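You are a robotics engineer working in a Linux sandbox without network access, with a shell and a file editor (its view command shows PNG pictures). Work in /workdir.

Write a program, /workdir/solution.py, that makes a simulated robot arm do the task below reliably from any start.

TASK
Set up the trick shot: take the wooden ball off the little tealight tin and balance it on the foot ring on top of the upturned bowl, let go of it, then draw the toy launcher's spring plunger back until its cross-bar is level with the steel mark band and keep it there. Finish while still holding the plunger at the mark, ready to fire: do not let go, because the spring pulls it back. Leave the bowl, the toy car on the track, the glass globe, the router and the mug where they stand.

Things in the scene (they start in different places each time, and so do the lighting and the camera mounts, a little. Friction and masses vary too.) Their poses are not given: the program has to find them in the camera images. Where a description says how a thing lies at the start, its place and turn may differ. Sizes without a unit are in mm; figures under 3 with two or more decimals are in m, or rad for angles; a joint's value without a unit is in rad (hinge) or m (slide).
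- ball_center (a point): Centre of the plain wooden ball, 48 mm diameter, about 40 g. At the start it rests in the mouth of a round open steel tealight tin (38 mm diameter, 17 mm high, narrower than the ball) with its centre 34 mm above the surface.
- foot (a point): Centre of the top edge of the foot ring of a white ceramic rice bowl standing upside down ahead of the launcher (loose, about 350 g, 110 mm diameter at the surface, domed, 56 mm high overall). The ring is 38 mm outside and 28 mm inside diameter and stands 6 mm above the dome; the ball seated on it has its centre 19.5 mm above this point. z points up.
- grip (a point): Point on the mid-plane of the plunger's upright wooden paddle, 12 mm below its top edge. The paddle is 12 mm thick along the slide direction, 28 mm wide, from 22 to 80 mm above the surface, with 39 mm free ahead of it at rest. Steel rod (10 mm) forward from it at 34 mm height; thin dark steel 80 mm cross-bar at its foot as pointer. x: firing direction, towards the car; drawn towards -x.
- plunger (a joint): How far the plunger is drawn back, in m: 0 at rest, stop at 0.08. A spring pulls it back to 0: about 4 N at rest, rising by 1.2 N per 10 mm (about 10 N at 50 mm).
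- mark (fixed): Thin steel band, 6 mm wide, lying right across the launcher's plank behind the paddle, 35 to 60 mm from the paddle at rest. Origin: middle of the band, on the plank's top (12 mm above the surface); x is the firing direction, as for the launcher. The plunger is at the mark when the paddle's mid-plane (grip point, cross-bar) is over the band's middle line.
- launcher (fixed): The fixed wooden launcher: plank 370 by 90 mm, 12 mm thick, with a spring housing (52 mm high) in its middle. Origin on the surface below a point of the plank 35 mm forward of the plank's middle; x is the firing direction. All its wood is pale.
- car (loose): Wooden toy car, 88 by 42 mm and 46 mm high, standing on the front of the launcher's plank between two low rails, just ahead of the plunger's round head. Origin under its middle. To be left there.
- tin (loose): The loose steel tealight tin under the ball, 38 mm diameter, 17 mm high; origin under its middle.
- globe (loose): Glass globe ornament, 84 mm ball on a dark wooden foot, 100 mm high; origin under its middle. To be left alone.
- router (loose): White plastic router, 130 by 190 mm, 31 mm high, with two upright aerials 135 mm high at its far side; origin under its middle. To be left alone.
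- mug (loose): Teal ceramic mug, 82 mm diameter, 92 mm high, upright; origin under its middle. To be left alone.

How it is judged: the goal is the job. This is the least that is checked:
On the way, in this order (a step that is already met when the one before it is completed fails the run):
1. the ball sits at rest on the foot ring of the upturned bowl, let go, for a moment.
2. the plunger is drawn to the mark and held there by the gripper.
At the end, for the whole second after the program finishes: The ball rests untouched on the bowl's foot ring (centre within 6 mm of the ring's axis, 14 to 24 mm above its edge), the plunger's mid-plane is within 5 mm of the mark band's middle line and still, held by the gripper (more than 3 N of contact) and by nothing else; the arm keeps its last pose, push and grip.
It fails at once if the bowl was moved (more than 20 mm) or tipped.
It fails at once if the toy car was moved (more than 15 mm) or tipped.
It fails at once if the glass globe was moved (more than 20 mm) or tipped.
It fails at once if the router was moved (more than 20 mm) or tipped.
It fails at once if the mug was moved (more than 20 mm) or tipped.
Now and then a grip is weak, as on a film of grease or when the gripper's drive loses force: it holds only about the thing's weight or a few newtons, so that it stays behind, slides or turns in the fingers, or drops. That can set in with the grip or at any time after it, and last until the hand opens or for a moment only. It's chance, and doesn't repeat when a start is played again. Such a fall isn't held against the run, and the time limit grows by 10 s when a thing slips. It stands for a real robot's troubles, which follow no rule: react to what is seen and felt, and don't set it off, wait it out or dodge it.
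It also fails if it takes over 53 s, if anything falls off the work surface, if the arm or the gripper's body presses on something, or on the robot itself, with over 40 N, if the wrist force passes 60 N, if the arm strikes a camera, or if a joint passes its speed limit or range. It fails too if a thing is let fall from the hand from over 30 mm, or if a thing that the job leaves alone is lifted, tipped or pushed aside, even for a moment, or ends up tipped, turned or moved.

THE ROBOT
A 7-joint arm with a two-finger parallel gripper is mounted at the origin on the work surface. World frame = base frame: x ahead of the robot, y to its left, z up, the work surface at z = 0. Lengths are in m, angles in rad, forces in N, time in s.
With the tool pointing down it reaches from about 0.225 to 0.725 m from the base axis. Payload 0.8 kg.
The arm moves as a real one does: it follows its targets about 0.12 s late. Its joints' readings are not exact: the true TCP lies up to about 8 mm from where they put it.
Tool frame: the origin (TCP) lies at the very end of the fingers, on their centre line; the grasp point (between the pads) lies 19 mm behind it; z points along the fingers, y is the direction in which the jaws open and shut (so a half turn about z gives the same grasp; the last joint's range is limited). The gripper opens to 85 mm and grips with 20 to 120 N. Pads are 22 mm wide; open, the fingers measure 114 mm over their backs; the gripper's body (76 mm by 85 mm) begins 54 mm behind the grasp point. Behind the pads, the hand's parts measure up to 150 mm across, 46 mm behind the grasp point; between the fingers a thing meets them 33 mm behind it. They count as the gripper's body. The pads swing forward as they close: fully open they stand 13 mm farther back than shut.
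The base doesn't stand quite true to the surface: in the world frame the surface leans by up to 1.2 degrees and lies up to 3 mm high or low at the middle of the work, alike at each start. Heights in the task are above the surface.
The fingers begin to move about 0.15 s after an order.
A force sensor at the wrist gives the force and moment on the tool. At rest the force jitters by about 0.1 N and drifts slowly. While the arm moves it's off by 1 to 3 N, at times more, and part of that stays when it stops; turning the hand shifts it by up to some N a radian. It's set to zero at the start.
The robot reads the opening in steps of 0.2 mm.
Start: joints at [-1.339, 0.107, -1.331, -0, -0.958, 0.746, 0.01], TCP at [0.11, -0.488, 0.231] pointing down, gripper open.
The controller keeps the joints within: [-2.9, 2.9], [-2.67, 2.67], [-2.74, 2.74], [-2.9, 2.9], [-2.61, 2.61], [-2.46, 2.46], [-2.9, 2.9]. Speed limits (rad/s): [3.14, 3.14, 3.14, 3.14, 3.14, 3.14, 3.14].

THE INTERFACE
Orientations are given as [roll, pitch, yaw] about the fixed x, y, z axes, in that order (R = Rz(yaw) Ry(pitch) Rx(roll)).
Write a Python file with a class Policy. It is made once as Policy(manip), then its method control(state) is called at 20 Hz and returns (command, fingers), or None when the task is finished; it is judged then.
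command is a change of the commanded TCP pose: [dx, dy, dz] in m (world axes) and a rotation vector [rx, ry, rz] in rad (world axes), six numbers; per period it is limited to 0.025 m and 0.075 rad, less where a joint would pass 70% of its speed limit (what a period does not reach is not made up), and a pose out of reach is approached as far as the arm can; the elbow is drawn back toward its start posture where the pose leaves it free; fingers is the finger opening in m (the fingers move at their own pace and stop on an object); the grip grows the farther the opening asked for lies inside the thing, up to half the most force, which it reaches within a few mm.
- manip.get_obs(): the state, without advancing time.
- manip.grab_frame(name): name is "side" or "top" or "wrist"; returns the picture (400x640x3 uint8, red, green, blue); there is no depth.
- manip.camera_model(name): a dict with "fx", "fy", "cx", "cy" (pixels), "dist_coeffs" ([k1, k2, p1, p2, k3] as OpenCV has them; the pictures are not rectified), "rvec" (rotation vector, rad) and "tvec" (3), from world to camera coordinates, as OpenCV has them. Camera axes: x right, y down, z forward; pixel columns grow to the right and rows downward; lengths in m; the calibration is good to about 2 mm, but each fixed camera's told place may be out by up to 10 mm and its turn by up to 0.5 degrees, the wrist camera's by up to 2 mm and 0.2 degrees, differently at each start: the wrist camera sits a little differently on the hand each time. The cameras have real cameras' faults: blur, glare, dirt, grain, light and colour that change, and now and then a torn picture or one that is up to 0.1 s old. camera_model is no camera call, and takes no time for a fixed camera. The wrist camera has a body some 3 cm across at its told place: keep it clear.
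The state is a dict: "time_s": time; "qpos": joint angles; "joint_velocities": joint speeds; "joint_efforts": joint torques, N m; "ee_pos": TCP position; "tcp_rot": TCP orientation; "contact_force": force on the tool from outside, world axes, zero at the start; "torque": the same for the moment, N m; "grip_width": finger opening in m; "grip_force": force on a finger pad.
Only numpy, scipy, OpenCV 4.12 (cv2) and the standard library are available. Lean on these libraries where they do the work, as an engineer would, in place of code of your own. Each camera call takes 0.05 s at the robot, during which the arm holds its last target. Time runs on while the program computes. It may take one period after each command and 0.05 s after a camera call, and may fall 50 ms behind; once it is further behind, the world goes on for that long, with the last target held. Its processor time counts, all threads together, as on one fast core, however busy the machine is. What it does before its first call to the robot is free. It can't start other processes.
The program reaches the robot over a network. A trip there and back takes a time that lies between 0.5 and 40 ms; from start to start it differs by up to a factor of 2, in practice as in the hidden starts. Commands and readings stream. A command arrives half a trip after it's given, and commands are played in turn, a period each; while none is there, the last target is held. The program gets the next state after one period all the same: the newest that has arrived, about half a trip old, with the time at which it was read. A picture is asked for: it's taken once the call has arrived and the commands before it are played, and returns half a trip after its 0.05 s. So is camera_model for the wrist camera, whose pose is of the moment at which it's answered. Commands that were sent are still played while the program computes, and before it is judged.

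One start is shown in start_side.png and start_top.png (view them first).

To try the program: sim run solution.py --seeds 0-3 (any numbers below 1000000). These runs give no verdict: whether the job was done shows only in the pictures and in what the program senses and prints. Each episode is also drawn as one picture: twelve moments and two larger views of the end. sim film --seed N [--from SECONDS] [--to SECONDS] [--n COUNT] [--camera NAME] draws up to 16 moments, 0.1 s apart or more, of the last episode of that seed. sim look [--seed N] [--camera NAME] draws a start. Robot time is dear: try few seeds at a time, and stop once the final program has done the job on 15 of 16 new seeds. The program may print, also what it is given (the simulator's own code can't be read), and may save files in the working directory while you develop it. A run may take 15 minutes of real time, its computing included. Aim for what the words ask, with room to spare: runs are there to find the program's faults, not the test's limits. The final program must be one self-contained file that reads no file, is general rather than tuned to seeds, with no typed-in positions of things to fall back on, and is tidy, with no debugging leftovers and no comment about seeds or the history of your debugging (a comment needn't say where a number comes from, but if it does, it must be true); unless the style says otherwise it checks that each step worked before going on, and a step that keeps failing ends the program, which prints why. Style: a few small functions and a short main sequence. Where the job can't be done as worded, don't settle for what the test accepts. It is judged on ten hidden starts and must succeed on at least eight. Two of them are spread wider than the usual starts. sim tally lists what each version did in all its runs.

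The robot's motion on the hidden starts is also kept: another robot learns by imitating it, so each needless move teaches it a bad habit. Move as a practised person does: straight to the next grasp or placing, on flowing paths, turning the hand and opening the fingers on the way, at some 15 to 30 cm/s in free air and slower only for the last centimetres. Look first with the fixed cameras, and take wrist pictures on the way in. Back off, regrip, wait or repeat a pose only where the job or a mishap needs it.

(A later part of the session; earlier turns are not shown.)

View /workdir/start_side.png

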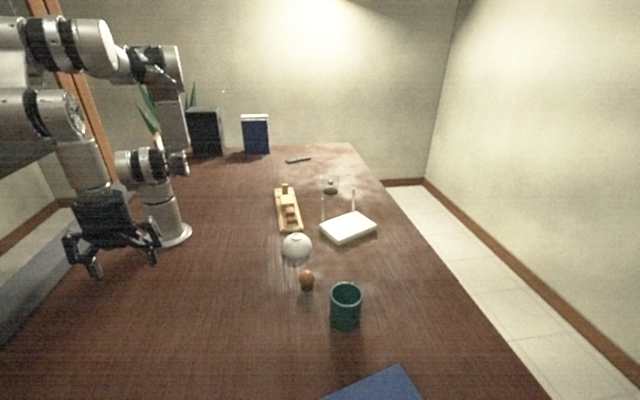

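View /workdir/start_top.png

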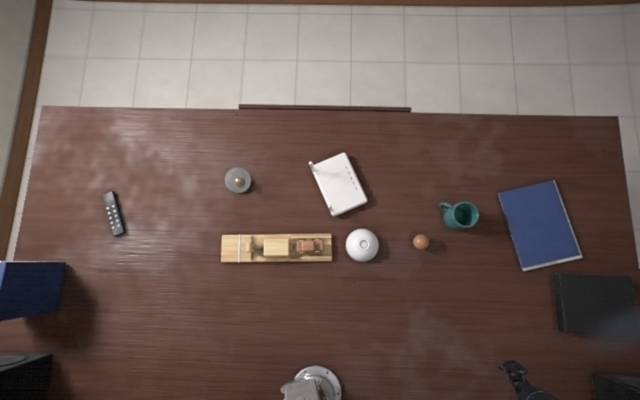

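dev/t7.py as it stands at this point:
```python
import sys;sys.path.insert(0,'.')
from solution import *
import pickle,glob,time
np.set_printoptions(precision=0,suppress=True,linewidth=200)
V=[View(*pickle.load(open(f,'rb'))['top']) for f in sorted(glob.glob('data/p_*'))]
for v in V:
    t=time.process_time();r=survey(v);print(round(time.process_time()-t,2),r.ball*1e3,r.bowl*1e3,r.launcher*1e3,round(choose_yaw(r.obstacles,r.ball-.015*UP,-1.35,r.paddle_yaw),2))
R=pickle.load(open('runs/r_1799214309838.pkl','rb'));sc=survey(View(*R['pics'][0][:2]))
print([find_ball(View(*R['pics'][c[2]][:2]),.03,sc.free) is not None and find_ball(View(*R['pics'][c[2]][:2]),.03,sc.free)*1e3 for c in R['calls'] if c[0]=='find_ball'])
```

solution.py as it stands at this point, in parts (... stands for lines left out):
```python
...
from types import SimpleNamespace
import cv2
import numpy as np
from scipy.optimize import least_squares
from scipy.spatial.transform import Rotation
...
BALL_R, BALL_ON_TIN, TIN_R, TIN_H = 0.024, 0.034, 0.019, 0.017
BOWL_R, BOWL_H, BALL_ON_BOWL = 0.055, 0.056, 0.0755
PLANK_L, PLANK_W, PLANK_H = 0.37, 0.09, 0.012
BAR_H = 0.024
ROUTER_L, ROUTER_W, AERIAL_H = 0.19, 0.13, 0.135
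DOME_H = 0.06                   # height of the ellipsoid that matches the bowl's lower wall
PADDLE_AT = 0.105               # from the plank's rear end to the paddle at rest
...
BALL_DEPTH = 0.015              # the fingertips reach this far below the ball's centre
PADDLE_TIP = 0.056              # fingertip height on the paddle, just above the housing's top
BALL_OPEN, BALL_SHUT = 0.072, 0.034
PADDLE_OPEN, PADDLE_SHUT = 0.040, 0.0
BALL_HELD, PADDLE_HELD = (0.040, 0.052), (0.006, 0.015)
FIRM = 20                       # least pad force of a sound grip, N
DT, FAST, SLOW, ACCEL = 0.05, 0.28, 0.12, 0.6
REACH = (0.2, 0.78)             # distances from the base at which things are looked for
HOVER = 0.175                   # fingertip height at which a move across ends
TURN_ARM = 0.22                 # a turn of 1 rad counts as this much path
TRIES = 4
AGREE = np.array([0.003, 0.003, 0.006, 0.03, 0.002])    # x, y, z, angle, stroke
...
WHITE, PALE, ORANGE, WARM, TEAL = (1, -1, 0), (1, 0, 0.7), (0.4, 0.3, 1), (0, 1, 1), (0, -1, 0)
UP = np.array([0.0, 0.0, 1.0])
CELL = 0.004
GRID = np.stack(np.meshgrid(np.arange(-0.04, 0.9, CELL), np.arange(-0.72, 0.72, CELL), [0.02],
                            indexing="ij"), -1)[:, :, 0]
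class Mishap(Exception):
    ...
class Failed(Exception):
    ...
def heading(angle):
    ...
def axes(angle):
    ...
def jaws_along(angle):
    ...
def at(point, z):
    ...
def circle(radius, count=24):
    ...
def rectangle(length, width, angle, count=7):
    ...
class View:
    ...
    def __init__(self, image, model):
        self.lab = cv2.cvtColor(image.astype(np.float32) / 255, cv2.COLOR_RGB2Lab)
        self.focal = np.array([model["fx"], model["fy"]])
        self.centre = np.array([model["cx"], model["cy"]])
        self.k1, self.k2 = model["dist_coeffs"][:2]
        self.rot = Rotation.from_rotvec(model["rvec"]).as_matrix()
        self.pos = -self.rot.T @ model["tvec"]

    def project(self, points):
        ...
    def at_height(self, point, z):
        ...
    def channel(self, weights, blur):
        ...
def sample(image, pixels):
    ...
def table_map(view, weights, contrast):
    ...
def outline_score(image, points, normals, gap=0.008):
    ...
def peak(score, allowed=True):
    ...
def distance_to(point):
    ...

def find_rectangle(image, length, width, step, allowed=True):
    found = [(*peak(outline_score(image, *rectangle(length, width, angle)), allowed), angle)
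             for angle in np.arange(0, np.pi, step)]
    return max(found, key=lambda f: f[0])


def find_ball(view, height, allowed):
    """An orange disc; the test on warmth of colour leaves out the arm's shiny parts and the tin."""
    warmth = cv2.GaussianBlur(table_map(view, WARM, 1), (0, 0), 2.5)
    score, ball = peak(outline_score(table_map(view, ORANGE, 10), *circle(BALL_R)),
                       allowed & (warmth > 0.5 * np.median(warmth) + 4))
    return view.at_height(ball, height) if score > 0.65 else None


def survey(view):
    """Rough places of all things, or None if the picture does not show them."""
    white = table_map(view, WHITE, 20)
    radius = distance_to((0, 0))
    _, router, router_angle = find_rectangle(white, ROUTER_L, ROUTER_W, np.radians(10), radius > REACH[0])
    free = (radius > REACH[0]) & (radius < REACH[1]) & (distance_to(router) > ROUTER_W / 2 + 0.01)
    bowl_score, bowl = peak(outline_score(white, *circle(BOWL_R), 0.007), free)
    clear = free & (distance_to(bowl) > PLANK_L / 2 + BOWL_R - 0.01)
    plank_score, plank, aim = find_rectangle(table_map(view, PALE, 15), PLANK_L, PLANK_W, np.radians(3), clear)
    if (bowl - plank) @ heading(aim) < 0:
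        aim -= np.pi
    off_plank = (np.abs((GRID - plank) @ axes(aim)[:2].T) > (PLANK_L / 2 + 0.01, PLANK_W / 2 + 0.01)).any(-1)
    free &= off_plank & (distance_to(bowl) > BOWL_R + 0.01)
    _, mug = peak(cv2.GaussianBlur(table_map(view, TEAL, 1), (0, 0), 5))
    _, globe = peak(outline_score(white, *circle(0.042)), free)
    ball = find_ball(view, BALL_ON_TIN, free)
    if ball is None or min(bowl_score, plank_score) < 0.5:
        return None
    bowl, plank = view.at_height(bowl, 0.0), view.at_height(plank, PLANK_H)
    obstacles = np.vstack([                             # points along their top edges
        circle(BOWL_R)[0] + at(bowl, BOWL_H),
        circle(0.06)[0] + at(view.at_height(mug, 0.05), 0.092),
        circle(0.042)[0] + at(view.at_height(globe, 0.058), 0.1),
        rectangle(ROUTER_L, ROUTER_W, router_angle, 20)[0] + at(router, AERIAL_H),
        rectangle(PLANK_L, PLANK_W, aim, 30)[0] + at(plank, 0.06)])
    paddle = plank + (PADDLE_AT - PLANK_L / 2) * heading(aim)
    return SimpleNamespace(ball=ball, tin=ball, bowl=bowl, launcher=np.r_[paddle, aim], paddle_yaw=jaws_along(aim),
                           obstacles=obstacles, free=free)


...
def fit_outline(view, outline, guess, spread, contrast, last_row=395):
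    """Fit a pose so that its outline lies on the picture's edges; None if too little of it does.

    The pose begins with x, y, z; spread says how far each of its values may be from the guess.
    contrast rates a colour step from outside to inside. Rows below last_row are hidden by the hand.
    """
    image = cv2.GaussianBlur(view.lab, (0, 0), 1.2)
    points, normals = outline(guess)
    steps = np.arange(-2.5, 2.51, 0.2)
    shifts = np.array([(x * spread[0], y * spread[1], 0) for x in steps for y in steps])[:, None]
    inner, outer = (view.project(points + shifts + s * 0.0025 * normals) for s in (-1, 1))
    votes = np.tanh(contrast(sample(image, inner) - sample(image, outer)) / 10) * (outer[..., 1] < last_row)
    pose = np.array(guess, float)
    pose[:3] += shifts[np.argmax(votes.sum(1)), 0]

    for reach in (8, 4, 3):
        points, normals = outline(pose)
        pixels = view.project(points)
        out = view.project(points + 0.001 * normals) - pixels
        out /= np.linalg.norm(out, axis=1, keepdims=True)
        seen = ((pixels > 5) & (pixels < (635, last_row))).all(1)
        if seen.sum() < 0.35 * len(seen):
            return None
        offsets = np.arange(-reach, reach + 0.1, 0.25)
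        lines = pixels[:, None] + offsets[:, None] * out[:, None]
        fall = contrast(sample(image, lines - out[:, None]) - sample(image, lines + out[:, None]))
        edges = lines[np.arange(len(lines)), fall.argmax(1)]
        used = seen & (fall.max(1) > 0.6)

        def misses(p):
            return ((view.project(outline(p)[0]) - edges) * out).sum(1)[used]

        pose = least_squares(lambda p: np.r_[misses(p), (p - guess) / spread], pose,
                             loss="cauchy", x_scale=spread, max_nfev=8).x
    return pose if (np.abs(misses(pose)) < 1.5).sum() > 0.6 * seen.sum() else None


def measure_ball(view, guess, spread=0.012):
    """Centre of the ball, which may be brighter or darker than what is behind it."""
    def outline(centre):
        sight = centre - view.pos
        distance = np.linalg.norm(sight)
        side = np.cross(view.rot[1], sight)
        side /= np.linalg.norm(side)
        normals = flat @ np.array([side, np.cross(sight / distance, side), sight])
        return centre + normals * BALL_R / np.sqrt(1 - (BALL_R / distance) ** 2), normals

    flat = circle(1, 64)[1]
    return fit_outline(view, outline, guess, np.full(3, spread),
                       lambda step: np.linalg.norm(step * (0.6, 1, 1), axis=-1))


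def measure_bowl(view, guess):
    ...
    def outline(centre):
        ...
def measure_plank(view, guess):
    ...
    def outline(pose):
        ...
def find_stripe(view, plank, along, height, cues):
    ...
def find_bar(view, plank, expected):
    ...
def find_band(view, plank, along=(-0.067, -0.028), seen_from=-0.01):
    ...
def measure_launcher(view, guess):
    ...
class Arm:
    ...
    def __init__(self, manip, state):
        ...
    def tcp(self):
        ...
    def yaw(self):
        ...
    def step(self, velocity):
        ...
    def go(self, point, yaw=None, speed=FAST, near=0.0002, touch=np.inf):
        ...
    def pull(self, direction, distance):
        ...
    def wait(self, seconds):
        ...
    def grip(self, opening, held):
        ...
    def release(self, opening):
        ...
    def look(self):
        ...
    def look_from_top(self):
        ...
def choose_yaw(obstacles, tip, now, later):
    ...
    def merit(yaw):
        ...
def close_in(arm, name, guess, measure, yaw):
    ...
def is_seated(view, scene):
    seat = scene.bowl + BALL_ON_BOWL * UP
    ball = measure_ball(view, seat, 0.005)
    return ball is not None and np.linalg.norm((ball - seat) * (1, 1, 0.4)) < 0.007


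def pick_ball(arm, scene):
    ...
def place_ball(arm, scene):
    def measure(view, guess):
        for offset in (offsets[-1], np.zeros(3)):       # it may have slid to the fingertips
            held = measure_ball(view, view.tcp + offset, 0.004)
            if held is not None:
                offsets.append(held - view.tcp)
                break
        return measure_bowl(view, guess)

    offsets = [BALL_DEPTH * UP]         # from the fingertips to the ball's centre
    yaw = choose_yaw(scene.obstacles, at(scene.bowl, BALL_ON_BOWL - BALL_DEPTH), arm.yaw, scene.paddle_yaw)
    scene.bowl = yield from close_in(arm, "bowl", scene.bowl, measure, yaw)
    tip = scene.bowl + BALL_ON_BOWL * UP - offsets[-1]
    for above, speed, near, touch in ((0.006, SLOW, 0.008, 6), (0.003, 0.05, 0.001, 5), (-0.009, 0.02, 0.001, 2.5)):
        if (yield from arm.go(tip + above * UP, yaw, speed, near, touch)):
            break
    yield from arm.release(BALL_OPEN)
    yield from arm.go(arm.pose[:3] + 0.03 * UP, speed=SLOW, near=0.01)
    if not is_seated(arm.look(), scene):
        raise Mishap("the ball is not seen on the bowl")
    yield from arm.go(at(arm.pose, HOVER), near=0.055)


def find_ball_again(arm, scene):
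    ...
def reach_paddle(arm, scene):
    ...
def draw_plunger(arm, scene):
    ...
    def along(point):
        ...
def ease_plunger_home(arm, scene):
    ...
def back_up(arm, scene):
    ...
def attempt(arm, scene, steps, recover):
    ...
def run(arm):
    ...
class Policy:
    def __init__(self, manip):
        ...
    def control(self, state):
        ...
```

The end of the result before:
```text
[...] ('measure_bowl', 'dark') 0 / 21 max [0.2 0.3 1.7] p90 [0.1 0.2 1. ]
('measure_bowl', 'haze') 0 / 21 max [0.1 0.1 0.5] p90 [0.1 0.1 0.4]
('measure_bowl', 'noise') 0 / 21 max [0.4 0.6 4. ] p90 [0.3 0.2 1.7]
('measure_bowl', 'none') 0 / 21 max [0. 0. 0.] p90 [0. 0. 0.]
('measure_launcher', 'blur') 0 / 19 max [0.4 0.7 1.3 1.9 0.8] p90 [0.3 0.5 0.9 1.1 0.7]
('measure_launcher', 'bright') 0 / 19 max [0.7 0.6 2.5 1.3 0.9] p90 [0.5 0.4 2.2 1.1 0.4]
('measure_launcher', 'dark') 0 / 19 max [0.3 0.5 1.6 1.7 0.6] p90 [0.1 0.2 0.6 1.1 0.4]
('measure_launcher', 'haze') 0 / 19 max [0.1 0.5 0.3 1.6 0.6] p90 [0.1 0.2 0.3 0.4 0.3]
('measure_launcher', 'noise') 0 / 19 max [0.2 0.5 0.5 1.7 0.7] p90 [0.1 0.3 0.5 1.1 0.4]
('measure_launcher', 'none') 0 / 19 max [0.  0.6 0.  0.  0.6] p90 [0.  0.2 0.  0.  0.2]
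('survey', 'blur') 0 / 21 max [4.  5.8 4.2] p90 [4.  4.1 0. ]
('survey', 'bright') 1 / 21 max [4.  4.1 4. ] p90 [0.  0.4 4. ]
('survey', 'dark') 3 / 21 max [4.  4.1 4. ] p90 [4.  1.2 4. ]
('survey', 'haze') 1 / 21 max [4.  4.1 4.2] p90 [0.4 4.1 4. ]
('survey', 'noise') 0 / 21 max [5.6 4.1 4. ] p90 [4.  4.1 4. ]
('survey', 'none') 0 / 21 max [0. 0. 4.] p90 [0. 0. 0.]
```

```bash
cd /workdir; cat > dev/t9.py <<'E'
import sys;sys.path.insert(0,'.')
import numpy as np,pickle,glob,collections,cv2
np.set_printoptions(precision=2,suppress=True,linewidth=200)
exec(open('dev/t8.py').read().split('rng=')[1].split('res=')[0].join(['rng=','']))
src=open('solution.py').read()
runs=[pickle.load(open(f,'rb')) for f in sorted(glob.glob('runs/*'))[2:]]
KS=['none','bright','dark','noise','blur','haze']
for reach,tol in [('8, 4, 3',1.5),('8, 4, 5',2.0),('8, 4, 6',2.0)]:
    G={};exec(src.replace('(8, 4, 3)','(%s)'%reach).replace("return pose if (np.abs(misses(pose)) < 1.5).sum() > 0.6 * seen.sum() else None","return (np.abs(misses(pose)) < %f).sum()/seen.sum()"%tol),G)
    res=collections.defaultdict(list)
    for R in runs:
        done=set()
        for n,t,i,r,a in R['calls']:
            if n=='measure_ball' and r is not None:
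                key='ball' if len(a)==1 else 'hand' if a[1]<.0045 else 'seat'
                if key in done: continue
                done.add(key)
                for k in KS:
                    v=G['View'](deg(R['pics'][i][0],k),R['pics'][i][1]);sp=[float(x) for x in a[1:]]
                    res[key].append(G[n](v,a[0],*sp) or 0)
                    if key=='ball': res['false'].append(G[n](v,a[0]+v.rot[0]*.075) or 0)
    for k,v in res.items(): print(reach,tol,k,np.percentile(v,[0,2,10,50,90,98,100]))
G={};exec(src.replace("return view.at_height(ball, height) if score > 0.65 else None","OUT.append((score,peak(outline_score(table_map(view, ORANGE, 10), *circle(BALL_R)),allowed&(distance_to(ball)>.035)& (warmth > 0.5 * np.median(warmth) + 4))[0]));return view.at_height(ball, height)").replace("    if ball is None or min(","    OUT[-1]+=(bowl_score,plank_score)\n    if ball is None or min("),G)
for k in KS:
    G['OUT']=[]
    for f in sorted(glob.glob('data/p_*')):
        im,m=pickle.load(open(f,'rb'))['top'];G['survey'](G['View'](deg(im,k),m))
    o=np.array(G['OUT']);print(k,'ball',np.sort(o[:,0])[:4],'2nd',np.sort(o[:,1])[-3:],'bowl',o[:,2].min(),'plank',o[:,3].min())
E
OMP_NUM_THREADS=1 python dev/t9.py
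```

```text
8, 4, 3 1.5 ball [0.59 0.62 0.73 0.92 1.   1.   1.  ]
8, 4, 3 1.5 false [0.14 0.19 0.27 0.44 0.53 0.58 0.61]
8, 4, 3 1.5 hand [0.31 0.41 0.59 0.77 0.86 0.89 0.91]
8, 4, 3 1.5 seat [0.58 0.62 0.69 0.83 0.92 0.95 0.97]
8, 4, 5 2.0 ball [0.62 0.67 0.75 0.92 1.   1.   1.  ]
8, 4, 5 2.0 false [0.16 0.23 0.27 0.41 0.5  0.55 0.59]
8, 4, 5 2.0 hand [0.39 0.44 0.53 0.75 0.84 0.86 0.91]
8, 4, 5 2.0 seat [0.56 0.6  0.66 0.84 0.95 0.97 0.98]
8, 4, 6 2.0 ball [0.55 0.59 0.7  0.92 1.   1.   1.  ]
8, 4, 6 2.0 false [0.17 0.2  0.27 0.36 0.47 0.52 0.56]
8, 4, 6 2.0 hand [0.36 0.39 0.52 0.72 0.81 0.84 0.86]
8, 4, 6 2.0 seat [0.38 0.54 0.6  0.84 0.95 0.97 0.98]
none ball [0.91 0.93 0.94 0.94] 2nd [0.55 0.55 0.56] bowl 0.87168485 plank 0.7502431
bright ball [0.61 0.64 0.96 0.96] 2nd [0.57 0.59 0.59] bowl 0.8466818 plank 0.3817335
dark ball [0.56 0.63 0.65 0.69] 2nd [0.4  0.41 0.41] bowl 0.5888158 plank 0.5750183
noise ball [0.83 0.87 0.9  0.9 ] 2nd [0.63 0.66 0.67] bowl 0.82340825 plank 0.7142184
blur ball [0.74 0.88 0.88 0.88] 2nd [0.5  0.51 0.55] bowl 0.7835817 plank 0.63195175
haze ball [0.65 0.75 0.89 0.91] 2nd [0.53 0.55 0.56] bowl 0.634956 plank 0.5023272
```

```bash
cd /workdir; python - <<'E'
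s=open('solution.py').read()
def rep(a,b):
    global s
    assert s.count(a)==1,(a,s.count(a))
    s=s.replace(a,b)
rep("cv2.COLOR_RGB2Lab)\n","cv2.COLOR_RGB2Lab)\n        self.lab *= max(1, 40 / max(self.lab[::8, ::8, 0].mean(), 10))      # brighten a dark picture\n")
rep("    for reach in (8, 4, 3):\n","    floor = None\n    for reach in (8, 4, 4):\n")
rep("        used = seen & (fall.max(1) > 0.6)\n","        floor = floor or max(0.6, 1.8 * np.median(fall[seen]))      # an edge must stand out of the grain\n        used = seen & (fall.max(1) > floor)\n")
rep("< 1.5).sum() > 0.6 * seen.sum()","< 2).sum() > 0.45 * seen.sum()")
rep("def find_ball(view, height, allowed):","def find_ball(view, height, allowed, least_score=0.68):")
rep("if score > 0.65","if score > least_score")
rep("find_ball(view, BALL_ON_TIN, free)","find_ball(view, BALL_ON_TIN, free, 0.5)")
rep("min(bowl_score, plank_score) < 0.5","min(bowl_score, plank_score) < 0.35")
open('solution.py','w').write(s)
t=open('dev/t9.py').read()
t=t.replace("[('8, 4, 3',1.5),('8, 4, 5',2.0),('8, 4, 6',2.0)]","[('1.5',2.),('1.8',2.),('2.2',2.)]").replace("src.replace('(8, 4, 3)','(%s)'%reach)","src.replace('1.8 * np.median','%s * np.median'%reach)").replace("< 1.5).sum() > 0.6","< 2).sum() > 0.45").replace("score > 0.65","score > least_score")
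open('dev/t9.py','w').write(t)
E
OMP_NUM_THREADS=1 python dev/t9.py & OMP_NUM_THREADS=1 python dev/t8.py > o8.txt; wait; grep -v none o8.txt
```

```text
1.5 2.0 ball [0.53 0.61 0.65 0.89 1.   1.   1.  ]
1.5 2.0 false [0.14 0.18 0.25 0.36 0.45 0.52 0.55]
1.5 2.0 hand [0.31 0.38 0.47 0.68 0.81 0.89 0.92]
1.5 2.0 seat [0.48 0.54 0.59 0.78 0.92 0.95 0.97]
1.8 2.0 ball [0.44 0.48 0.52 0.8  0.99 1.   1.  ]
1.8 2.0 false [0.09 0.12 0.2  0.3  0.36 0.45 0.55]
1.8 2.0 hand [0.31 0.36 0.45 0.61 0.73 0.87 0.92]
1.8 2.0 seat [0.42 0.44 0.53 0.67 0.89 0.93 0.95]
2.2 2.0 ball [0.22 0.31 0.4  0.7  0.96 1.   1.  ]
2.2 2.0 false [0.06 0.08 0.11 0.2  0.3  0.36 0.41]
2.2 2.0 hand [0.27 0.3  0.41 0.54 0.64 0.83 0.91]
2.2 2.0 seat [0.22 0.33 0.39 0.58 0.85 0.9  0.91]
none ball [0.92 0.93 0.94 0.96] 2nd [0.55 0.55 0.56] bowl 0.8845143 plank 0.7502431
bright ball [0.61 0.64 0.96 0.96] 2nd [0.57 0.59 0.59] bowl 0.8466818 plank 0.3817335
dark ball [0.91 0.91 0.93 0.94] 2nd [0.51 0.53 0.56] bowl 0.86249655 plank 0.6750637
noise ball [0.84 0.87 0.9  0.91] 2nd [0.65 0.66 0.67] bowl 0.8342536 plank 0.7142184
blur ball [0.78 0.88 0.88 0.89] 2nd [0.5  0.51 0.55] bowl 0.8096076 plank 0.63195175
haze ball [0.65 0.75 0.89 0.92] 2nd [0.53 0.55 0.56] bowl 0.634956 plank 0.5023272
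('measure_ball', 'blur') 1 / 21 max [ 2.   3.6 10.1] p90 [1.2 1.7 5.9]
('measure_ball', 'bright') 0 / 21 max [0.5 0.8 4.5] p90 [0.4 0.3 2.5]
('measure_ball', 'dark') 0 / 21 max [0.5 0.6 1.7] p90 [0.3 0.4 1.1]
('measure_ball', 'haze') 0 / 21 max [0.6 1.2 3.2] p90 [0.1 0.4 1.4]
('measure_ball', 'noise') 1 / 21 max [1.6 1.2 5.9] p90 [0.8 0.9 3.6]
('measure_ball_hand', 'blur') 2 / 19 max [0.5 1.6 2.3] p90 [0.4 0.4 1.1]
('measure_ball_hand', 'bright') 2 / 19 max [0.2 0.3 0.5] p90 [0.1 0.2 0.4]
('measure_ball_hand', 'dark') 1 / 19 max [0.3 1.2 1.2] p90 [0.1 0.2 0.6]
('measure_ball_hand', 'haze') 1 / 19 max [2.6 1.2 3.7] p90 [0.1 0.2 0.3]
('measure_ball_hand', 'noise') 5 / 19 max [0.3 0.3 0.7] p90 [0.2 0.2 0.6]
('measure_ball_seat', 'blur') 2 / 19 max [0.4 0.2 1.8] p90 [0.3 0.2 0.9]
('measure_ball_seat', 'bright') 0 / 19 max [1.6 0.3 2.1] p90 [0.6 0.2 0.9]
('measure_ball_seat', 'dark') 0 / 19 max [0.4 0.4 2.1] p90 [0.3 0.2 1.1]
('measure_ball_seat', 'haze') 0 / 19 max [0.2 0.2 1.4] p90 [0.2 0.1 0.5]
('measure_ball_seat', 'noise') 0 / 19 max [1.2 1.  2.8] p90 [0.3 0.3 1.5]
('measure_bowl', 'blur') 1 / 21 max [0.3 1.9 7.5] p90 [0.3 0.5 3.1]
('measure_bowl', 'bright') 0 / 21 max [0.7 0.2 2.2] p90 [0.5 0.2 1.9]
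('measure_bowl', 'dark') 0 / 21 max [0.2 0.3 1.7] p90 [0.1 0.2 1. ]
('measure_bowl', 'haze') 0 / 21 max [0.1 0.1 0.9] p90 [0.1 0.1 0.6]
('measure_bowl', 'noise') 0 / 21 max [0.5 0.6 4.4] p90 [0.3 0.2 1.3]
('measure_launcher', 'blur') 0 / 19 max [0.4 0.7 1.5 2.1 0.8] p90 [0.3 0.5 1.1 1.8 0.7]
('measure_launcher', 'bright') 0 / 19 max [0.7 0.6 2.5 1.3 0.9] p90 [0.6 0.4 2.2 1.  0.4]
('measure_launcher', 'dark') 0 / 19 max [0.3 0.5 1.5 1.8 0.6] p90 [0.1 0.2 0.6 1.1 0.3]
('measure_launcher', 'haze') 0 / 19 max [0.1 0.5 0.4 1.6 0.6] p90 [0.1 0.2 0.3 0.4 0.3]
('measure_launcher', 'noise') 0 / 19 max [0.2 0.5 0.7 1.7 0.7] p90 [0.1 0.3 0.5 1.1 0.3]
('survey', 'blur') 0 / 21 max [4.  5.8 4.2] p90 [4.  4.1 0. ]
('survey', 'bright') 0 / 21 max [242.7   4.1   4. ] p90 [0. 0. 4.]
('survey', 'dark') 0 / 21 max [5.6 4.1 4.2] p90 [4. 0. 4.]
('survey', 'haze') 1 / 21 max [4.  4.1 4.2] p90 [0.4 4.1 4. ]
('survey', 'noise') 0 / 21 max [5.6 4.1 4. ] p90 [4.  4.1 4. ]
```

```bash
cd /workdir; python - <<'E'
s=open('solution.py').read()
def rep(a,b):
    global s
    assert s.count(a)==1,(a,s.count(a))
    s=s.replace(a,b)
rep("    floor = None\n    for reach in (8, 4, 4):\n","    for reach in (8, 4, 5):\n")
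rep("        floor = floor or max(0.6, 1.8 * np.median(fall[seen]))      # an edge must stand out of the grain\n        used = seen & (fall.max(1) > floor)\n","        used = seen & (fall.max(1) > 0.6)\n")
rep("> 0.45 * seen.sum()","> 0.58 * seen.sum()")
rep('''    score, ball = peak(outline_score(table_map(view, ORANGE, 10), *circle(BALL_R)),
                       allowed & (warmth > 0.5 * np.median(warmth) + 4))
''','''    grey = warmth < 0.5 * np.median(warmth) + 4
    score, ball = peak(outline_score(table_map(view, ORANGE, 10), *circle(BALL_R)) - 0.3 * grey, allowed)
''')
rep("An orange disc; the test on warmth of colour leaves out the arm's shiny parts and the tin.","The best orange disc. Grey ones, such as the tin and parts of the arm, are marked down.")
rep('''    if not is_seated(arm.look(), scene):
        raise Mishap("the ball is not seen on the bowl")
''','''    if not any(is_seated(arm.look(), scene) for _ in range(2)):
        raise Mishap("the ball is not seen on the bowl")
''')
open('solution.py','w').write(s)
E
OMP_NUM_THREADS=1 python dev/t8.py > o8.txt & python dev/t7.py | tail -1; wait; grep -v none o8.txt; cat solution.py
```

```text
[array([ 384., -298.,   30.]), False, array([ 74., 226.,  30.]), False, array([ 35., 262.,  30.]), False, array([ -9., 301.,  30.]), False, array([ -9., 301.,  30.]), False, array([ -9., 301.,  30.]), False, array([ -9., 301.,  30.]), False, array([ -9., 301.,  30.]), False, array([ -9., 301.,  30.]), False, array([ -9., 301.,  30.]), False, array([ -9., 301.,  30.])]
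('measure_ball', 'blur') 0 / 21 max [1.1 0.9 3.5] p90 [0.7 0.8 3. ]
('measure_ball', 'bright') 0 / 21 max [0.6 0.9 5.1] p90 [0.4 0.3 2.5]
('measure_ball', 'dark') 0 / 21 max [0.7 0.6 1.3] p90 [0.3 0.4 1.1]
('measure_ball', 'haze') 0 / 21 max [0.2 0.3 1.2] p90 [0.1 0.2 0.6]
('measure_ball', 'noise') 1 / 21 max [0.8 1.3 3.6] p90 [0.5 1.1 2.7]
('measure_ball_hand', 'blur') 6 / 19 max [0.5 0.4 1.5] p90 [0.5 0.4 1.3]
('measure_ball_hand', 'bright') 1 / 19 max [0.3 0.3 0.7] p90 [0.2 0.2 0.4]
('measure_ball_hand', 'dark') 2 / 19 max [0.2 0.3 1.3] p90 [0.2 0.2 0.4]
('measure_ball_hand', 'haze') 0 / 19 max [0.2 0.2 0.4] p90 [0.1 0.2 0.4]
('measure_ball_hand', 'noise') 4 / 19 max [0.2 0.2 0.8] p90 [0.2 0.2 0.6]
('measure_ball_seat', 'blur') 1 / 19 max [0.7 0.4 1.2] p90 [0.6 0.4 1. ]
('measure_ball_seat', 'bright') 0 / 19 max [1.6 0.2 2.3] p90 [0.5 0.2 0.8]
('measure_ball_seat', 'dark') 0 / 19 max [0.2 0.4 0.7] p90 [0.2 0.2 0.5]
('measure_ball_seat', 'haze') 0 / 19 max [0.2 0.1 0.4] p90 [0.1 0.1 0.2]
('measure_ball_seat', 'noise') 1 / 19 max [0.4 0.3 1.6] p90 [0.3 0.2 1.1]
('measure_bowl', 'blur') 0 / 21 max [0.5 0.5 1.8] p90 [0.4 0.3 1.4]
('measure_bowl', 'bright') 0 / 21 max [0.7 0.2 2.4] p90 [0.5 0.2 1.9]
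('measure_bowl', 'dark') 0 / 21 max [0.2 0.3 1.7] p90 [0.2 0.2 1. ]
('measure_bowl', 'haze') 0 / 21 max [0.1 0.1 0.5] p90 [0.1 0.1 0.4]
('measure_bowl', 'noise') 0 / 21 max [0.5 0.6 4.2] p90 [0.4 0.2 1.9]
('measure_launcher', 'blur') 0 / 19 max [0.4 0.7 1.3 1.9 0.8] p90 [0.3 0.5 1.  1.1 0.7]
('measure_launcher', 'bright') 0 / 19 max [0.7 0.6 2.5 1.3 0.9] p90 [0.6 0.4 2.2 1.  0.4]
('measure_launcher', 'dark') 0 / 19 max [0.3 0.5 1.4 1.9 0.6] p90 [0.1 0.2 0.6 1.  0.3]
('measure_launcher', 'haze') 0 / 19 max [0.1 0.5 0.4 1.6 0.6] p90 [0.1 0.2 0.3 0.4 0.3]
('measure_launcher', 'noise') 0 / 19 max [0.2 0.5 0.7 1.7 0.7] p90 [0.1 0.3 0.5 1.2 0.3]
('survey', 'blur') 0 / 21 max [4.  5.8 4.2] p90 [4.  4.1 0. ]
('survey', 'bright') 0 / 21 max [242.7   4.1   4. ] p90 [0. 0. 4.]
('survey', 'dark') 0 / 21 max [5.6 4.1 4.2] p90 [4. 0. 4.]
('survey', 'haze') 1 / 21 max [4.  4.1 4.2] p90 [0.4 4.1 4. ]
('survey', 'noise') 0 / 21 max [5.6 4.1 4. ] p90 [4.  4.1 4. ]
"""Set up the trick shot: ball onto the bowl's foot ring, then hold the plunger at the mark.

The top camera gives the rough layout. Each target is measured again with the wrist camera on
the way down to it, which cancels most of the arm's and the fixed camera's errors.
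"""
from types import SimpleNamespace

import cv2
import numpy as np
from scipy.optimize import least_squares
from scipy.spatial.transform import Rotation

cv2.setNumThreads(1)

# The things (m).
BALL_R, BALL_ON_TIN, TIN_R, TIN_H = 0.024, 0.034, 0.019, 0.017
BOWL_R, BOWL_H, BALL_ON_BOWL = 0.055, 0.056, 0.0755
PLANK_L, PLANK_W, PLANK_H = 0.37, 0.09, 0.012
BAR_H = 0.024
ROUTER_L, ROUTER_W, AERIAL_H = 0.19, 0.13, 0.135
DOME_H = 0.06                   # height of the ellipsoid that matches the bowl's lower wall
PADDLE_AT = 0.105               # from the plank's rear end to the paddle at rest

# The hand.
BALL_DEPTH = 0.015              # the fingertips reach this far below the ball's centre
PADDLE_TIP = 0.056              # fingertip height on the paddle, just above the housing's top
BALL_OPEN, BALL_SHUT = 0.072, 0.034
PADDLE_OPEN, PADDLE_SHUT = 0.040, 0.0
BALL_HELD, PADDLE_HELD = (0.040, 0.052), (0.006, 0.015)
FIRM = 20                       # least pad force of a sound grip, N
DT, FAST, SLOW, ACCEL = 0.05, 0.28, 0.12, 0.6
REACH = (0.2, 0.78)             # distances from the base at which things are looked for
HOVER = 0.175                   # fingertip height at which a move across ends
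TURN_ARM = 0.22                 # a turn of 1 rad counts as this much path
TRIES = 4
AGREE = np.array([0.003, 0.003, 0.006, 0.03, 0.002])    # x, y, z, angle, stroke

# Weights on the (L, a, b) colour channels that make a thing brighter than the table.
WHITE, PALE, ORANGE, WARM, TEAL = (1, -1, 0), (1, 0, 0.7), (0.4, 0.3, 1), (0, 1, 1), (0, -1, 0)

UP = np.array([0.0, 0.0, 1.0])
CELL = 0.004
GRID = np.stack(np.meshgrid(np.arange(-0.04, 0.9, CELL), np.arange(-0.72, 0.72, CELL), [0.02],
                            indexing="ij"), -1)[:, :, 0]


class Mishap(Exception):
    """A step went wrong and can be tried again."""


class Failed(Exception):
    """The job cannot go on."""


# ---------------------------------------------------------------- geometry

def heading(angle):
    return np.stack([np.cos(angle), np.sin(angle), np.zeros_like(angle)], -1)


def axes(angle):
    return np.array([heading(angle), heading(angle + np.pi / 2), UP])


def jaws_along(angle):
    """The hand's yaw at which its jaws shut along that direction."""
    return angle % np.pi - np.pi / 2


def at(point, z):
    return np.array([point[0], point[1], z])


def circle(radius, count=24):
    """An outline: points and their outward normals."""
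    normals = heading(np.arange(count) * 2 * np.pi / count)
    return radius * normals, normals


def rectangle(length, width, angle, count=7):
    along = (np.arange(count) + 0.5) / count * length - length / 2
    across = (np.arange(count // 2 + 1) + 0.5) / (count // 2 + 1) * width - width / 2
    rows = np.array([(x, s * width / 2, 0, 0, s, 0) for s in (-1, 1) for x in along]
                    + [(s * length / 2, y, 0, s, 0, 0) for s in (-1, 1) for y in across])
    return rows[:, :3] @ axes(angle), rows[:, 3:] @ axes(angle)


class View:
    """A picture with the pose and lens of the camera that took it."""

    def __init__(self, image, model):
        self.lab = cv2.cvtColor(image.astype(np.float32) / 255, cv2.COLOR_RGB2Lab)
        self.lab *= max(1, 40 / max(self.lab[::8, ::8, 0].mean(), 10))      # brighten a dark picture
        self.focal = np.array([model["fx"], model["fy"]])
        self.centre = np.array([model["cx"], model["cy"]])
        self.k1, self.k2 = model["dist_coeffs"][:2]
        self.rot = Rotation.from_rotvec(model["rvec"]).as_matrix()
        self.pos = -self.rot.T @ model["tvec"]

    def project(self, points):
        local = (points - self.pos) @ self.rot.T
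        xy = local[..., :2] / np.maximum(local[..., 2:], 1e-3)
        r2 = (xy ** 2).sum(-1, keepdims=True)
        return xy * (1 + self.k1 * r2 + self.k2 * r2 ** 2) * self.focal + self.centre

    def at_height(self, point, z):
        """The point at height z that is seen in the same direction."""
        return self.pos + (point - self.pos) * (z - self.pos[2]) / (point[2] - self.pos[2])

    def channel(self, weights, blur):
        return cv2.GaussianBlur(self.lab @ np.float32(weights), (0, 0), blur)


def sample(image, pixels):
    return cv2.remap(image, pixels.astype(np.float32), None, cv2.INTER_LINEAR,
                     borderMode=cv2.BORDER_REPLICATE)


# ---------------------------------------------------------------- the layout, from above

def table_map(view, weights, contrast):
    return sample(view.channel(weights, 0.8), view.project(GRID)) / contrast


def outline_score(image, points, normals, gap=0.008):
    """For each grid cell, how much of an outline centred there is bright inside and dark outside."""
    margin, (rows, cols) = 60, image.shape
    padded = cv2.copyMakeBorder(image, *[margin] * 4, cv2.BORDER_REPLICATE)
    inner, outer = (np.rint((points + s * gap * normals)[:, :2] / CELL).astype(int) + margin for s in (-1, 1))
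    total = sum(np.clip(padded[i:i + rows, j:j + cols] - padded[k:k + rows, m:m + cols], -1, 1)
                for (i, j), (k, m) in zip(inner, outer))
    return cv2.GaussianBlur(total / len(points), (0, 0), 1)


def peak(score, allowed=True):
    score = np.where(allowed, score, -np.inf)
    index = np.unravel_index(np.argmax(score), score.shape)
    return score[index], GRID[index]


def distance_to(point):
    return np.hypot(GRID[..., 0] - point[0], GRID[..., 1] - point[1])


def find_rectangle(image, length, width, step, allowed=True):
    found = [(*peak(outline_score(image, *rectangle(length, width, angle)), allowed), angle)
             for angle in np.arange(0, np.pi, step)]
    return max(found, key=lambda f: f[0])


def find_ball(view, height, allowed, least_score=0.68):
    """The best orange disc. Grey ones, such as the tin and parts of the arm, are marked down."""
    warmth = cv2.GaussianBlur(table_map(view, WARM, 1), (0, 0), 2.5)
    grey = warmth < 0.5 * np.median(warmth) + 4
    score, ball = peak(outline_score(table_map(view, ORANGE, 10), *circle(BALL_R)) - 0.3 * grey, allowed)
    return view.at_height(ball, height) if score > least_score else None


def survey(view):
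    """Rough places of all things, or None if the picture does not show them."""
    white = table_map(view, WHITE, 20)
    radius = distance_to((0, 0))
    _, router, router_angle = find_rectangle(white, ROUTER_L, ROUTER_W, np.radians(10), radius > REACH[0])
    free = (radius > REACH[0]) & (radius < REACH[1]) & (distance_to(router) > ROUTER_W / 2 + 0.01)
    bowl_score, bowl = peak(outline_score(white, *circle(BOWL_R), 0.007), free)
    clear = free & (distance_to(bowl) > PLANK_L / 2 + BOWL_R - 0.01)
    plank_score, plank, aim = find_rectangle(table_map(view, PALE, 15), PLANK_L, PLANK_W, np.radians(3), clear)
    if (bowl - plank) @ heading(aim) < 0:
        aim -= np.pi
    off_plank = (np.abs((GRID - plank) @ axes(aim)[:2].T) > (PLANK_L / 2 + 0.01, PLANK_W / 2 + 0.01)).any(-1)
    free &= off_plank & (distance_to(bowl) > BOWL_R + 0.01)
    _, mug = peak(cv2.GaussianBlur(table_map(view, TEAL, 1), (0, 0), 5))
    _, globe = peak(outline_score(white, *circle(0.042)), free)
    ball = find_ball(view, BALL_ON_TIN, free, 0.5)
    if ball is None or min(bowl_score, plank_score) < 0.35:
        return None
    bowl, plank = view.at_height(bowl, 0.0), view.at_height(plank, PLANK_H)
    obstacles = np.vstack([                             # points along their top edges
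        circle(BOWL_R)[0] + at(bowl, BOWL_H),
        circle(0.06)[0] + at(view.at_height(mug, 0.05), 0.092),
        circle(0.042)[0] + at(view.at_height(globe, 0.058), 0.1),
        rectangle(ROUTER_L, ROUTER_W, router_angle, 20)[0] + at(router, AERIAL_H),
        rectangle(PLANK_L, PLANK_W, aim, 30)[0] + at(plank, 0.06)])
    paddle = plank + (PADDLE_AT - PLANK_L / 2) * heading(aim)
    return SimpleNamespace(ball=ball, tin=ball, bowl=bowl, launcher=np.r_[paddle, aim], paddle_yaw=jaws_along(aim),
                           obstacles=obstacles, free=free)


# ---------------------------------------------------------------- exact places, from the wrist

def fit_outline(view, outline, guess, spread, contrast, last_row=395):
    """Fit a pose so that its outline lies on the picture's edges; None if too little of it does.

    The pose begins with x, y, z; spread says how far each of its values may be from the guess.
    contrast rates a colour step from outside to inside. Rows below last_row are hidden by the hand.
    """
    image = cv2.GaussianBlur(view.lab, (0, 0), 1.2)
    points, normals = outline(guess)
    steps = np.arange(-2.5, 2.51, 0.2)
    shifts = np.array([(x * spread[0], y * spread[1], 0) for x in steps for y in steps])[:, None]
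    inner, outer = (view.project(points + shifts + s * 0.0025 * normals) for s in (-1, 1))
    votes = np.tanh(contrast(sample(image, inner) - sample(image, outer)) / 10) * (outer[..., 1] < last_row)
    pose = np.array(guess, float)
    pose[:3] += shifts[np.argmax(votes.sum(1)), 0]

    for reach in (8, 4, 5):
        points, normals = outline(pose)
        pixels = view.project(points)
        out = view.project(points + 0.001 * normals) - pixels
        out /= np.linalg.norm(out, axis=1, keepdims=True)
        seen = ((pixels > 5) & (pixels < (635, last_row))).all(1)
        if seen.sum() < 0.35 * len(seen):
            return None
        offsets = np.arange(-reach, reach + 0.1, 0.25)
        lines = pixels[:, None] + offsets[:, None] * out[:, None]
        fall = contrast(sample(image, lines - out[:, None]) - sample(image, lines + out[:, None]))
        edges = lines[np.arange(len(lines)), fall.argmax(1)]
        used = seen & (fall.max(1) > 0.6)

        def misses(p):
            return ((view.project(outline(p)[0]) - edges) * out).sum(1)[used]

        pose = least_squares(lambda p: np.r_[misses(p), (p - guess) / spread], pose,
                             loss="cauchy", x_scale=spread, max_nfev=8).x
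    return pose if (np.abs(misses(pose)) < 2).sum() > 0.58 * seen.sum() else None


def measure_ball(view, guess, spread=0.012):
    """Centre of the ball, which may be brighter or darker than what is behind it."""
    def outline(centre):
        sight = centre - view.pos
        distance = np.linalg.norm(sight)
        side = np.cross(view.rot[1], sight)
        side /= np.linalg.norm(side)
        normals = flat @ np.array([side, np.cross(sight / distance, side), sight])
        return centre + normals * BALL_R / np.sqrt(1 - (BALL_R / distance) ** 2), normals

    flat = circle(1, 64)[1]
    return fit_outline(view, outline, guess, np.full(3, spread),
                       lambda step: np.linalg.norm(step * (0.6, 1, 1), axis=-1))


def measure_bowl(view, guess):
    """Middle of the bowl's rim, on the surface."""
    def outline(centre):
        sight = centre + wall - view.pos
        outermost = ((sight * normals[:, None]).sum(-1) / -sight[..., 2]).argmax(1)
        return centre + wall[np.arange(len(wall)), outermost], normals

    rim, normals = circle(BOWL_R, 72)
    latitude = np.radians(np.arange(0, 50, 2))[:, None]
    wall = rim[:, None] * np.cos(latitude) + DOME_H * np.sin(latitude) * UP
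    return fit_outline(view, outline, guess, np.full(3, 0.012), lambda step: step @ WHITE, last_row=200)


def measure_plank(view, guess):
    """The point of the plank's top below the paddle at rest, and the firing direction."""
    def outline(pose):
        return pose[:3] + rows[:, :3] @ axes(pose[3]), rows[:, 3:] @ axes(pose[3])

    rows = np.array([(x, s * PLANK_W / 2, 0, 0, s, 0) for s in (-1, 1) for x in np.linspace(-0.1, 0.11, 26)]
                    + [(-PADDLE_AT, y, 0, -1, 0, 0) for y in np.linspace(-0.04, 0.04, 24)])
    return fit_outline(view, outline, guess[:4], (0.012, 0.012, 0.012, 0.05), lambda step: step @ PALE, last_row=300)


def find_stripe(view, plank, along, height, cues):
    """Where along the plank a thin stripe crosses it, or None.

    Each cue is a range across the plank (positive towards the camera) and the colour weights that
    make the stripe darker there than what lies on both sides of it.
    """
    frame = axes(plank[3])
    frame[1] *= np.sign((view.pos - plank[:3]) @ frame[1])
    xs = np.arange(along[0] - 0.006, along[1] + 0.006, 0.00025)
    depth = 0
    for across, weights in cues:
        patch = np.stack(np.meshgrid(xs, np.linspace(*across, 30), [height - PLANK_H]), -1)[:, :, 0]
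        profile = sample(view.channel(weights, 1), view.project(plank[:3] + patch @ frame)).mean(0)
        profile = np.convolve(profile, np.ones(9) / 9, "valid")
        depth += np.minimum(profile[:-40], profile[40:]) - profile[20:-20]
    best = np.argmax(depth)
    if depth[best] < 1.5:
        return None
    near = slice(max(best - 16, 0), best + 17)
    return np.average(xs[24:-24][near], weights=np.maximum(depth[near] - depth[best] / 2, 0))


def find_bar(view, plank, expected):
    """The cross-bar's dark arm beside the paddle. The search is narrow, to leave out its shadow."""
    return find_stripe(view, plank, (expected - 0.004, expected + 0.004), BAR_H, [((0.024, 0.037), (0.25, 0.3, 1))])


def find_band(view, plank, along=(-0.067, -0.028), seen_from=-0.01):
    """The band is less yellow than the wood, and its end sticks out brightly over the plank's edge."""
    return find_stripe(view, plank, along, PLANK_H,
                       [((seen_from, 0.044), (0, 0.3, 1)), ((0.0445, 0.0465), (-0.3, 0, 0.3))])


def measure_launcher(view, guess):
    """As measure_plank, followed by how far the plunger has to be drawn."""
    plank = measure_plank(view, guess)
    if plank is None:
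        return None
    bar, band = find_bar(view, plank, 0.0), find_band(view, plank)
    if bar is None or band is None:
        return None
    return np.r_[plank[:3] + bar * heading(plank[3]), plank[3], bar - band]


# ---------------------------------------------------------------- moving

class Arm:
    """Smooth motion with the hand pointing down. The generators yield one command per period."""

    def __init__(self, manip, state):
        self.manip, self.state = manip, state
        self.pose = np.r_[state["ee_pos"], state["tcp_rot"][2] * TURN_ARM]
        self.home = self.pose[:3].copy()
        self.velocity = np.zeros(4)
        self.fingers = state["grip_width"]
        self.grip_range = None          # while holding a thing: the openings at which it is still held
        self.lens = manip.camera_model("wrist")
        camera, hand = Rotation.from_rotvec(self.lens["rvec"]), Rotation.from_euler("xyz", state["tcp_rot"])
        self.mount_rot = camera * hand
        self.mount_pos = camera.apply(state["ee_pos"]) + self.lens["tvec"]

    @property
    def tcp(self):
        return self.state["ee_pos"]

    @property
    def yaw(self):
        return self.pose[3] / TURN_ARM

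    def step(self, velocity):
        change = velocity - self.velocity
        self.velocity += change * min(1, 1.5 * ACCEL * DT / max(np.linalg.norm(change), 1e-9))
        move = self.velocity * DT
        self.pose += move
        yield np.r_[move[:3], 0, 0, move[3] / TURN_ARM], self.fingers
        if self.grip_range and not self.grip_range[0] < self.state["grip_width"] < self.grip_range[1]:
            self.grip_range = None
            raise Mishap("the grip slipped")

    def go(self, point, yaw=None, speed=FAST, near=0.0002, touch=np.inf):
        """Head for a pose until near it. Stops and returns True if the upward force grows by touch."""
        goal = np.r_[point, (self.yaw if yaw is None else yaw) * TURN_ARM]
        force = self.state["contact_force"][2]
        while (distance := np.linalg.norm(goal - self.pose)) > near:
            braking = np.sqrt(2 * ACCEL * distance + (ACCEL * DT) ** 2) - ACCEL * DT
            yield from self.step((goal - self.pose) / distance * min(speed, braking))
            if self.state["contact_force"][2] - force > touch:
                self.velocity = np.r_[0, 0, self.tcp[2] - self.pose[2], 0] / DT
                yield from self.step(self.velocity.copy())
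                self.velocity[:] = 0
                return True
        return False

    def pull(self, direction, distance):
        """Move that far as measured, since the arm yields under load; give way to vertical force."""
        start, rest_force = self.tcp, self.state["contact_force"][2]
        for _ in range(60):
            left = distance - (self.tcp - start) @ direction
            if abs(left) < 0.0004:
                return (yield from self.wait(0.2))
            force = self.state["contact_force"] - rest_force * UP
            if np.linalg.norm(force) > 40:
                break
            yield from self.step(np.r_[np.clip(2.5 * left, -0.09, 0.09) * direction + 0.001 * force[2] * UP, 0])
        raise Mishap("the hand is held back")

    def wait(self, seconds):
        for _ in range(round(seconds / DT)):
            yield from self.step(np.zeros(4))

    def grip(self, opening, held):
        """Close firmly on a thing, and from then on watch that the opening stays in the range held."""
        was_open = self.fingers
        for _ in range(TRIES):
            self.fingers, widths = opening, []
            while len(widths) < 7 or (abs(widths[-1] - widths[-3]) > 0.0005 and len(widths) < 30):
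                yield from self.wait(DT)
                widths.append(self.state["grip_width"])
            if not held[0] < widths[-1] < held[1]:
                raise Mishap("the fingers closed to %.0f mm" % (1000 * widths[-1]))
            if self.state["grip_force"] > FIRM:
                self.grip_range, self.pose[:3] = held, self.tcp
                return
            print("Trying again: the grip is weak")
            yield from self.release(was_open)
        raise Mishap("the grip stays weak")

    def release(self, opening):
        self.fingers, self.grip_range = opening, None
        yield from self.wait(0.3)

    def look(self):
        """A wrist picture, with the hand's pose at the moment it was taken."""
        image = self.manip.grab_frame("wrist")
        before, after = self.state, self.manip.get_obs()
        share = np.clip(1 - DT / max(after["time_s"] - before["time_s"], DT), 0, 1)
        tcp = before["ee_pos"] + share * (after["ee_pos"] - before["ee_pos"])
        hand = Rotation.from_euler("xyz", [before["tcp_rot"], after["tcp_rot"]]).mean([1 - share, share])
        camera = self.mount_rot * hand.inv()
        view = View(image, dict(self.lens, rvec=camera.as_rotvec(), tvec=self.mount_pos - camera.apply(tcp)))
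        view.tcp = tcp
        return view

    def look_from_top(self):
        return View(self.manip.grab_frame("top"), self.manip.camera_model("top"))


def choose_yaw(obstacles, tip, now, later):
    """The hand's turn at a place that keeps it clear of things, with the least turning."""
    offsets = obstacles[obstacles[:, 2] > tip[2]] - tip
    half_size = np.c_[np.interp(offsets[:, 2], (0.02, 0.05), (0.015, 0.04)),
                      np.interp(offsets[:, 2], (0.02, 0.05), (0.052, 0.075))]

    def merit(yaw):
        local = offsets @ axes(yaw).T
        beyond = np.abs(local[:, :2]) - half_size
        to_hand = np.linalg.norm(np.maximum(beyond, 0), axis=1) + np.minimum(beyond.max(1), 0)
        to_camera = np.linalg.norm(local - (0.07, -0.016, 0.142), axis=1) - 0.025
        return min(to_hand.min(), to_camera.min(), 0.035) - 0.002 * ((yaw - now) ** 2 + (yaw - later) ** 2)

    return max(np.arange(-2.0, 1.4, 0.05), key=merit)


def close_in(arm, name, guess, measure, yaw):
    """Come down over a thing, taking wrist pictures until two of them agree."""
    halfway = (arm.pose[:2] + guess[:2]) / 2
    if np.linalg.norm(halfway) < 0.3 and np.linalg.norm(halfway - guess[:2]) > 0.1:     # round the base
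        yield from arm.go(at(0.34 * halfway / np.linalg.norm(halfway), HOVER), near=0.08)
    yield from arm.go(at(guess, HOVER), yaw, near=0.03)
    seen = []
    for k, below in enumerate((0.04, 0.07, 0.075, 0.04, 0.01, 0.06)):
        yield from arm.go(at(guess, HOVER - below), yaw, 0.2 if k == 0 else SLOW, near=0.012 if k < 2 else 0.0002)
        found = measure(arm.look(), guess)
        if found is not None:
            if any((np.abs(found - earlier) < AGREE[:len(found)]).all() for earlier in seen):
                return found
            seen.append(found)
            guess = found
    raise Mishap("the wrist camera cannot make out the " + name)


# ---------------------------------------------------------------- the job

def is_seated(view, scene):
    seat = scene.bowl + BALL_ON_BOWL * UP
    ball = measure_ball(view, seat, 0.005)
    return ball is not None and np.linalg.norm((ball - seat) * (1, 1, 0.4)) < 0.007


def pick_ball(arm, scene):
    arm.fingers = BALL_OPEN
    obstacles = scene.obstacles
    if np.linalg.norm(scene.ball - scene.tin) > TIN_R:
        obstacles = np.vstack([obstacles, circle(TIN_R)[0] + at(scene.tin, TIN_H)])
    yaw = choose_yaw(obstacles, scene.ball - BALL_DEPTH * UP, arm.yaw, scene.paddle_yaw)
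    scene.ball = yield from close_in(arm, "ball", scene.ball, measure_ball, yaw)
    if (yield from arm.go(scene.ball - BALL_DEPTH * UP, yaw, SLOW, touch=10)):
        raise Mishap("the hand met something on the way to the ball")
    yield from arm.grip(BALL_SHUT, BALL_HELD)
    yield from arm.go(arm.pose[:3] + 0.015 * UP, speed=0.06, near=0.005)
    yield from arm.go(at(arm.pose, HOVER), near=0.075)


def place_ball(arm, scene):
    def measure(view, guess):
        for offset in (offsets[-1], np.zeros(3)):       # it may have slid to the fingertips
            held = measure_ball(view, view.tcp + offset, 0.004)
            if held is not None:
                offsets.append(held - view.tcp)
                break
        return measure_bowl(view, guess)

    offsets = [BALL_DEPTH * UP]         # from the fingertips to the ball's centre
    yaw = choose_yaw(scene.obstacles, at(scene.bowl, BALL_ON_BOWL - BALL_DEPTH), arm.yaw, scene.paddle_yaw)
    scene.bowl = yield from close_in(arm, "bowl", scene.bowl, measure, yaw)
    tip = scene.bowl + BALL_ON_BOWL * UP - offsets[-1]
    for above, speed, near, touch in ((0.006, SLOW, 0.008, 6), (0.003, 0.05, 0.001, 5), (-0.009, 0.02, 0.001, 2.5)):
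        if (yield from arm.go(tip + above * UP, yaw, speed, near, touch)):
            break
    yield from arm.release(BALL_OPEN)
    yield from arm.go(arm.pose[:3] + 0.03 * UP, speed=SLOW, near=0.01)
    if not any(is_seated(arm.look(), scene) for _ in range(2)):
        raise Mishap("the ball is not seen on the bowl")
    yield from arm.go(at(arm.pose, HOVER), near=0.055)


def find_ball_again(arm, scene):
    """After a mishap, see where the ball has come to rest. True if that is on the bowl."""
    if arm.grip_range:
        raise Failed("the ball is in the hand, but the bowl cannot be measured")
    arm.fingers = BALL_OPEN
    for vantage in (at(arm.pose, HOVER), arm.home):
        yield from arm.go(vantage)
        last, misses = None, 0
        while misses < 4 and arm.state["time_s"] < 50:
            yield from arm.wait(0.25)
            view = arm.look()
            if is_seated(view, scene):
                return True
            ball = find_ball(view, 0.03, scene.free)
            if ball is None:
                ball = find_ball(arm.look_from_top(), 0.03, scene.free)
            if ball is not None and last is not None and np.linalg.norm(ball - last) < 0.003:
                scene.ball = ball
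                return False
            last, misses = ball, misses + (ball is None)
    raise Failed("the ball is not seen at rest within reach")


def reach_paddle(arm, scene):
    arm.fingers = PADDLE_OPEN
    scene.launcher = yield from close_in(arm, "launcher", scene.launcher, measure_launcher, scene.paddle_yaw)
    scene.paddle_yaw = jaws_along(scene.launcher[3])
    tip = scene.launcher[:3] + (PADDLE_TIP - PLANK_H) * UP - 0.001 * heading(scene.launcher[3])
    if (yield from arm.go(tip, scene.paddle_yaw, SLOW, touch=10)):
        raise Mishap("the hand met something on the way to the paddle")


def draw_plunger(arm, scene):
    """Grip the paddle and draw it back until the cross-bar, which now moves with the hand, is at the band."""
    def along(point):
        return (point - launcher[:3]) @ forward

    launcher, forward, mark = scene.launcher, heading(scene.launcher[3]), -scene.launcher[4]
    yield from arm.grip(PADDLE_SHUT, PADDLE_HELD)
    bar = find_bar(arm.look(), launcher, along(arm.tcp))
    lead = 0.0 if bar is None else bar - along(arm.tcp)
    for _ in range(TRIES):
        yield from arm.pull(-forward, along(arm.tcp) + lead - mark)
        band = find_band(arm.look(), launcher, (mark - 0.006, mark + 0.006), seen_from=0.041)
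        yield from arm.wait(DT)
        if band is not None:
            if abs(along(arm.tcp) + lead - band) < 0.0025 and arm.state["grip_force"] > FIRM:
                return
            mark = band
    raise Mishap("the cross-bar is not seen firmly held at the mark")


def ease_plunger_home(arm, scene):
    """After a mishap, let the plunger back gently and open the hand for a fresh grip."""
    arm.grip_range = None
    yield from arm.go(at(scene.launcher, arm.pose[2]) - 0.001 * heading(scene.launcher[3]), speed=0.08)
    yield from arm.wait(0.1)
    yield from arm.release(PADDLE_OPEN)


def back_up(arm, scene):
    yield from arm.go(at(arm.pose, HOVER), near=0.03)


def attempt(arm, scene, steps, recover):
    """Do the steps; after a mishap recover and start over, unless that finds the work done."""
    for tries_left in reversed(range(TRIES)):
        try:
            for step in steps:
                yield from step(arm, scene)
            return
        except Mishap as why:
            if not tries_left:
                raise Failed(why)
            print("Trying again:", why)
        if (yield from recover(arm, scene)):
            return


def run(arm):
    scene = next(filter(None, (survey(arm.look_from_top()) for _ in range(TRIES))), None)
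    if scene is None:
        raise Failed("the top camera does not show the ball, the bowl and the launcher")
    yield from attempt(arm, scene, [pick_ball, place_ball], find_ball_again)
    yield from attempt(arm, scene, [reach_paddle], back_up)
    yield from attempt(arm, scene, [draw_plunger], ease_plunger_home)


class Policy:
    def __init__(self, manip):
        self.manip, self.arm, self.steps = manip, None, None

    def control(self, state):
        if self.arm is None:
            self.arm = Arm(self.manip, state)
            self.steps = run(self.arm)
        self.arm.state = state
        try:
            return next(self.steps, None)
        except Failed as why:
            print("Stopped:", why)
            return None
```

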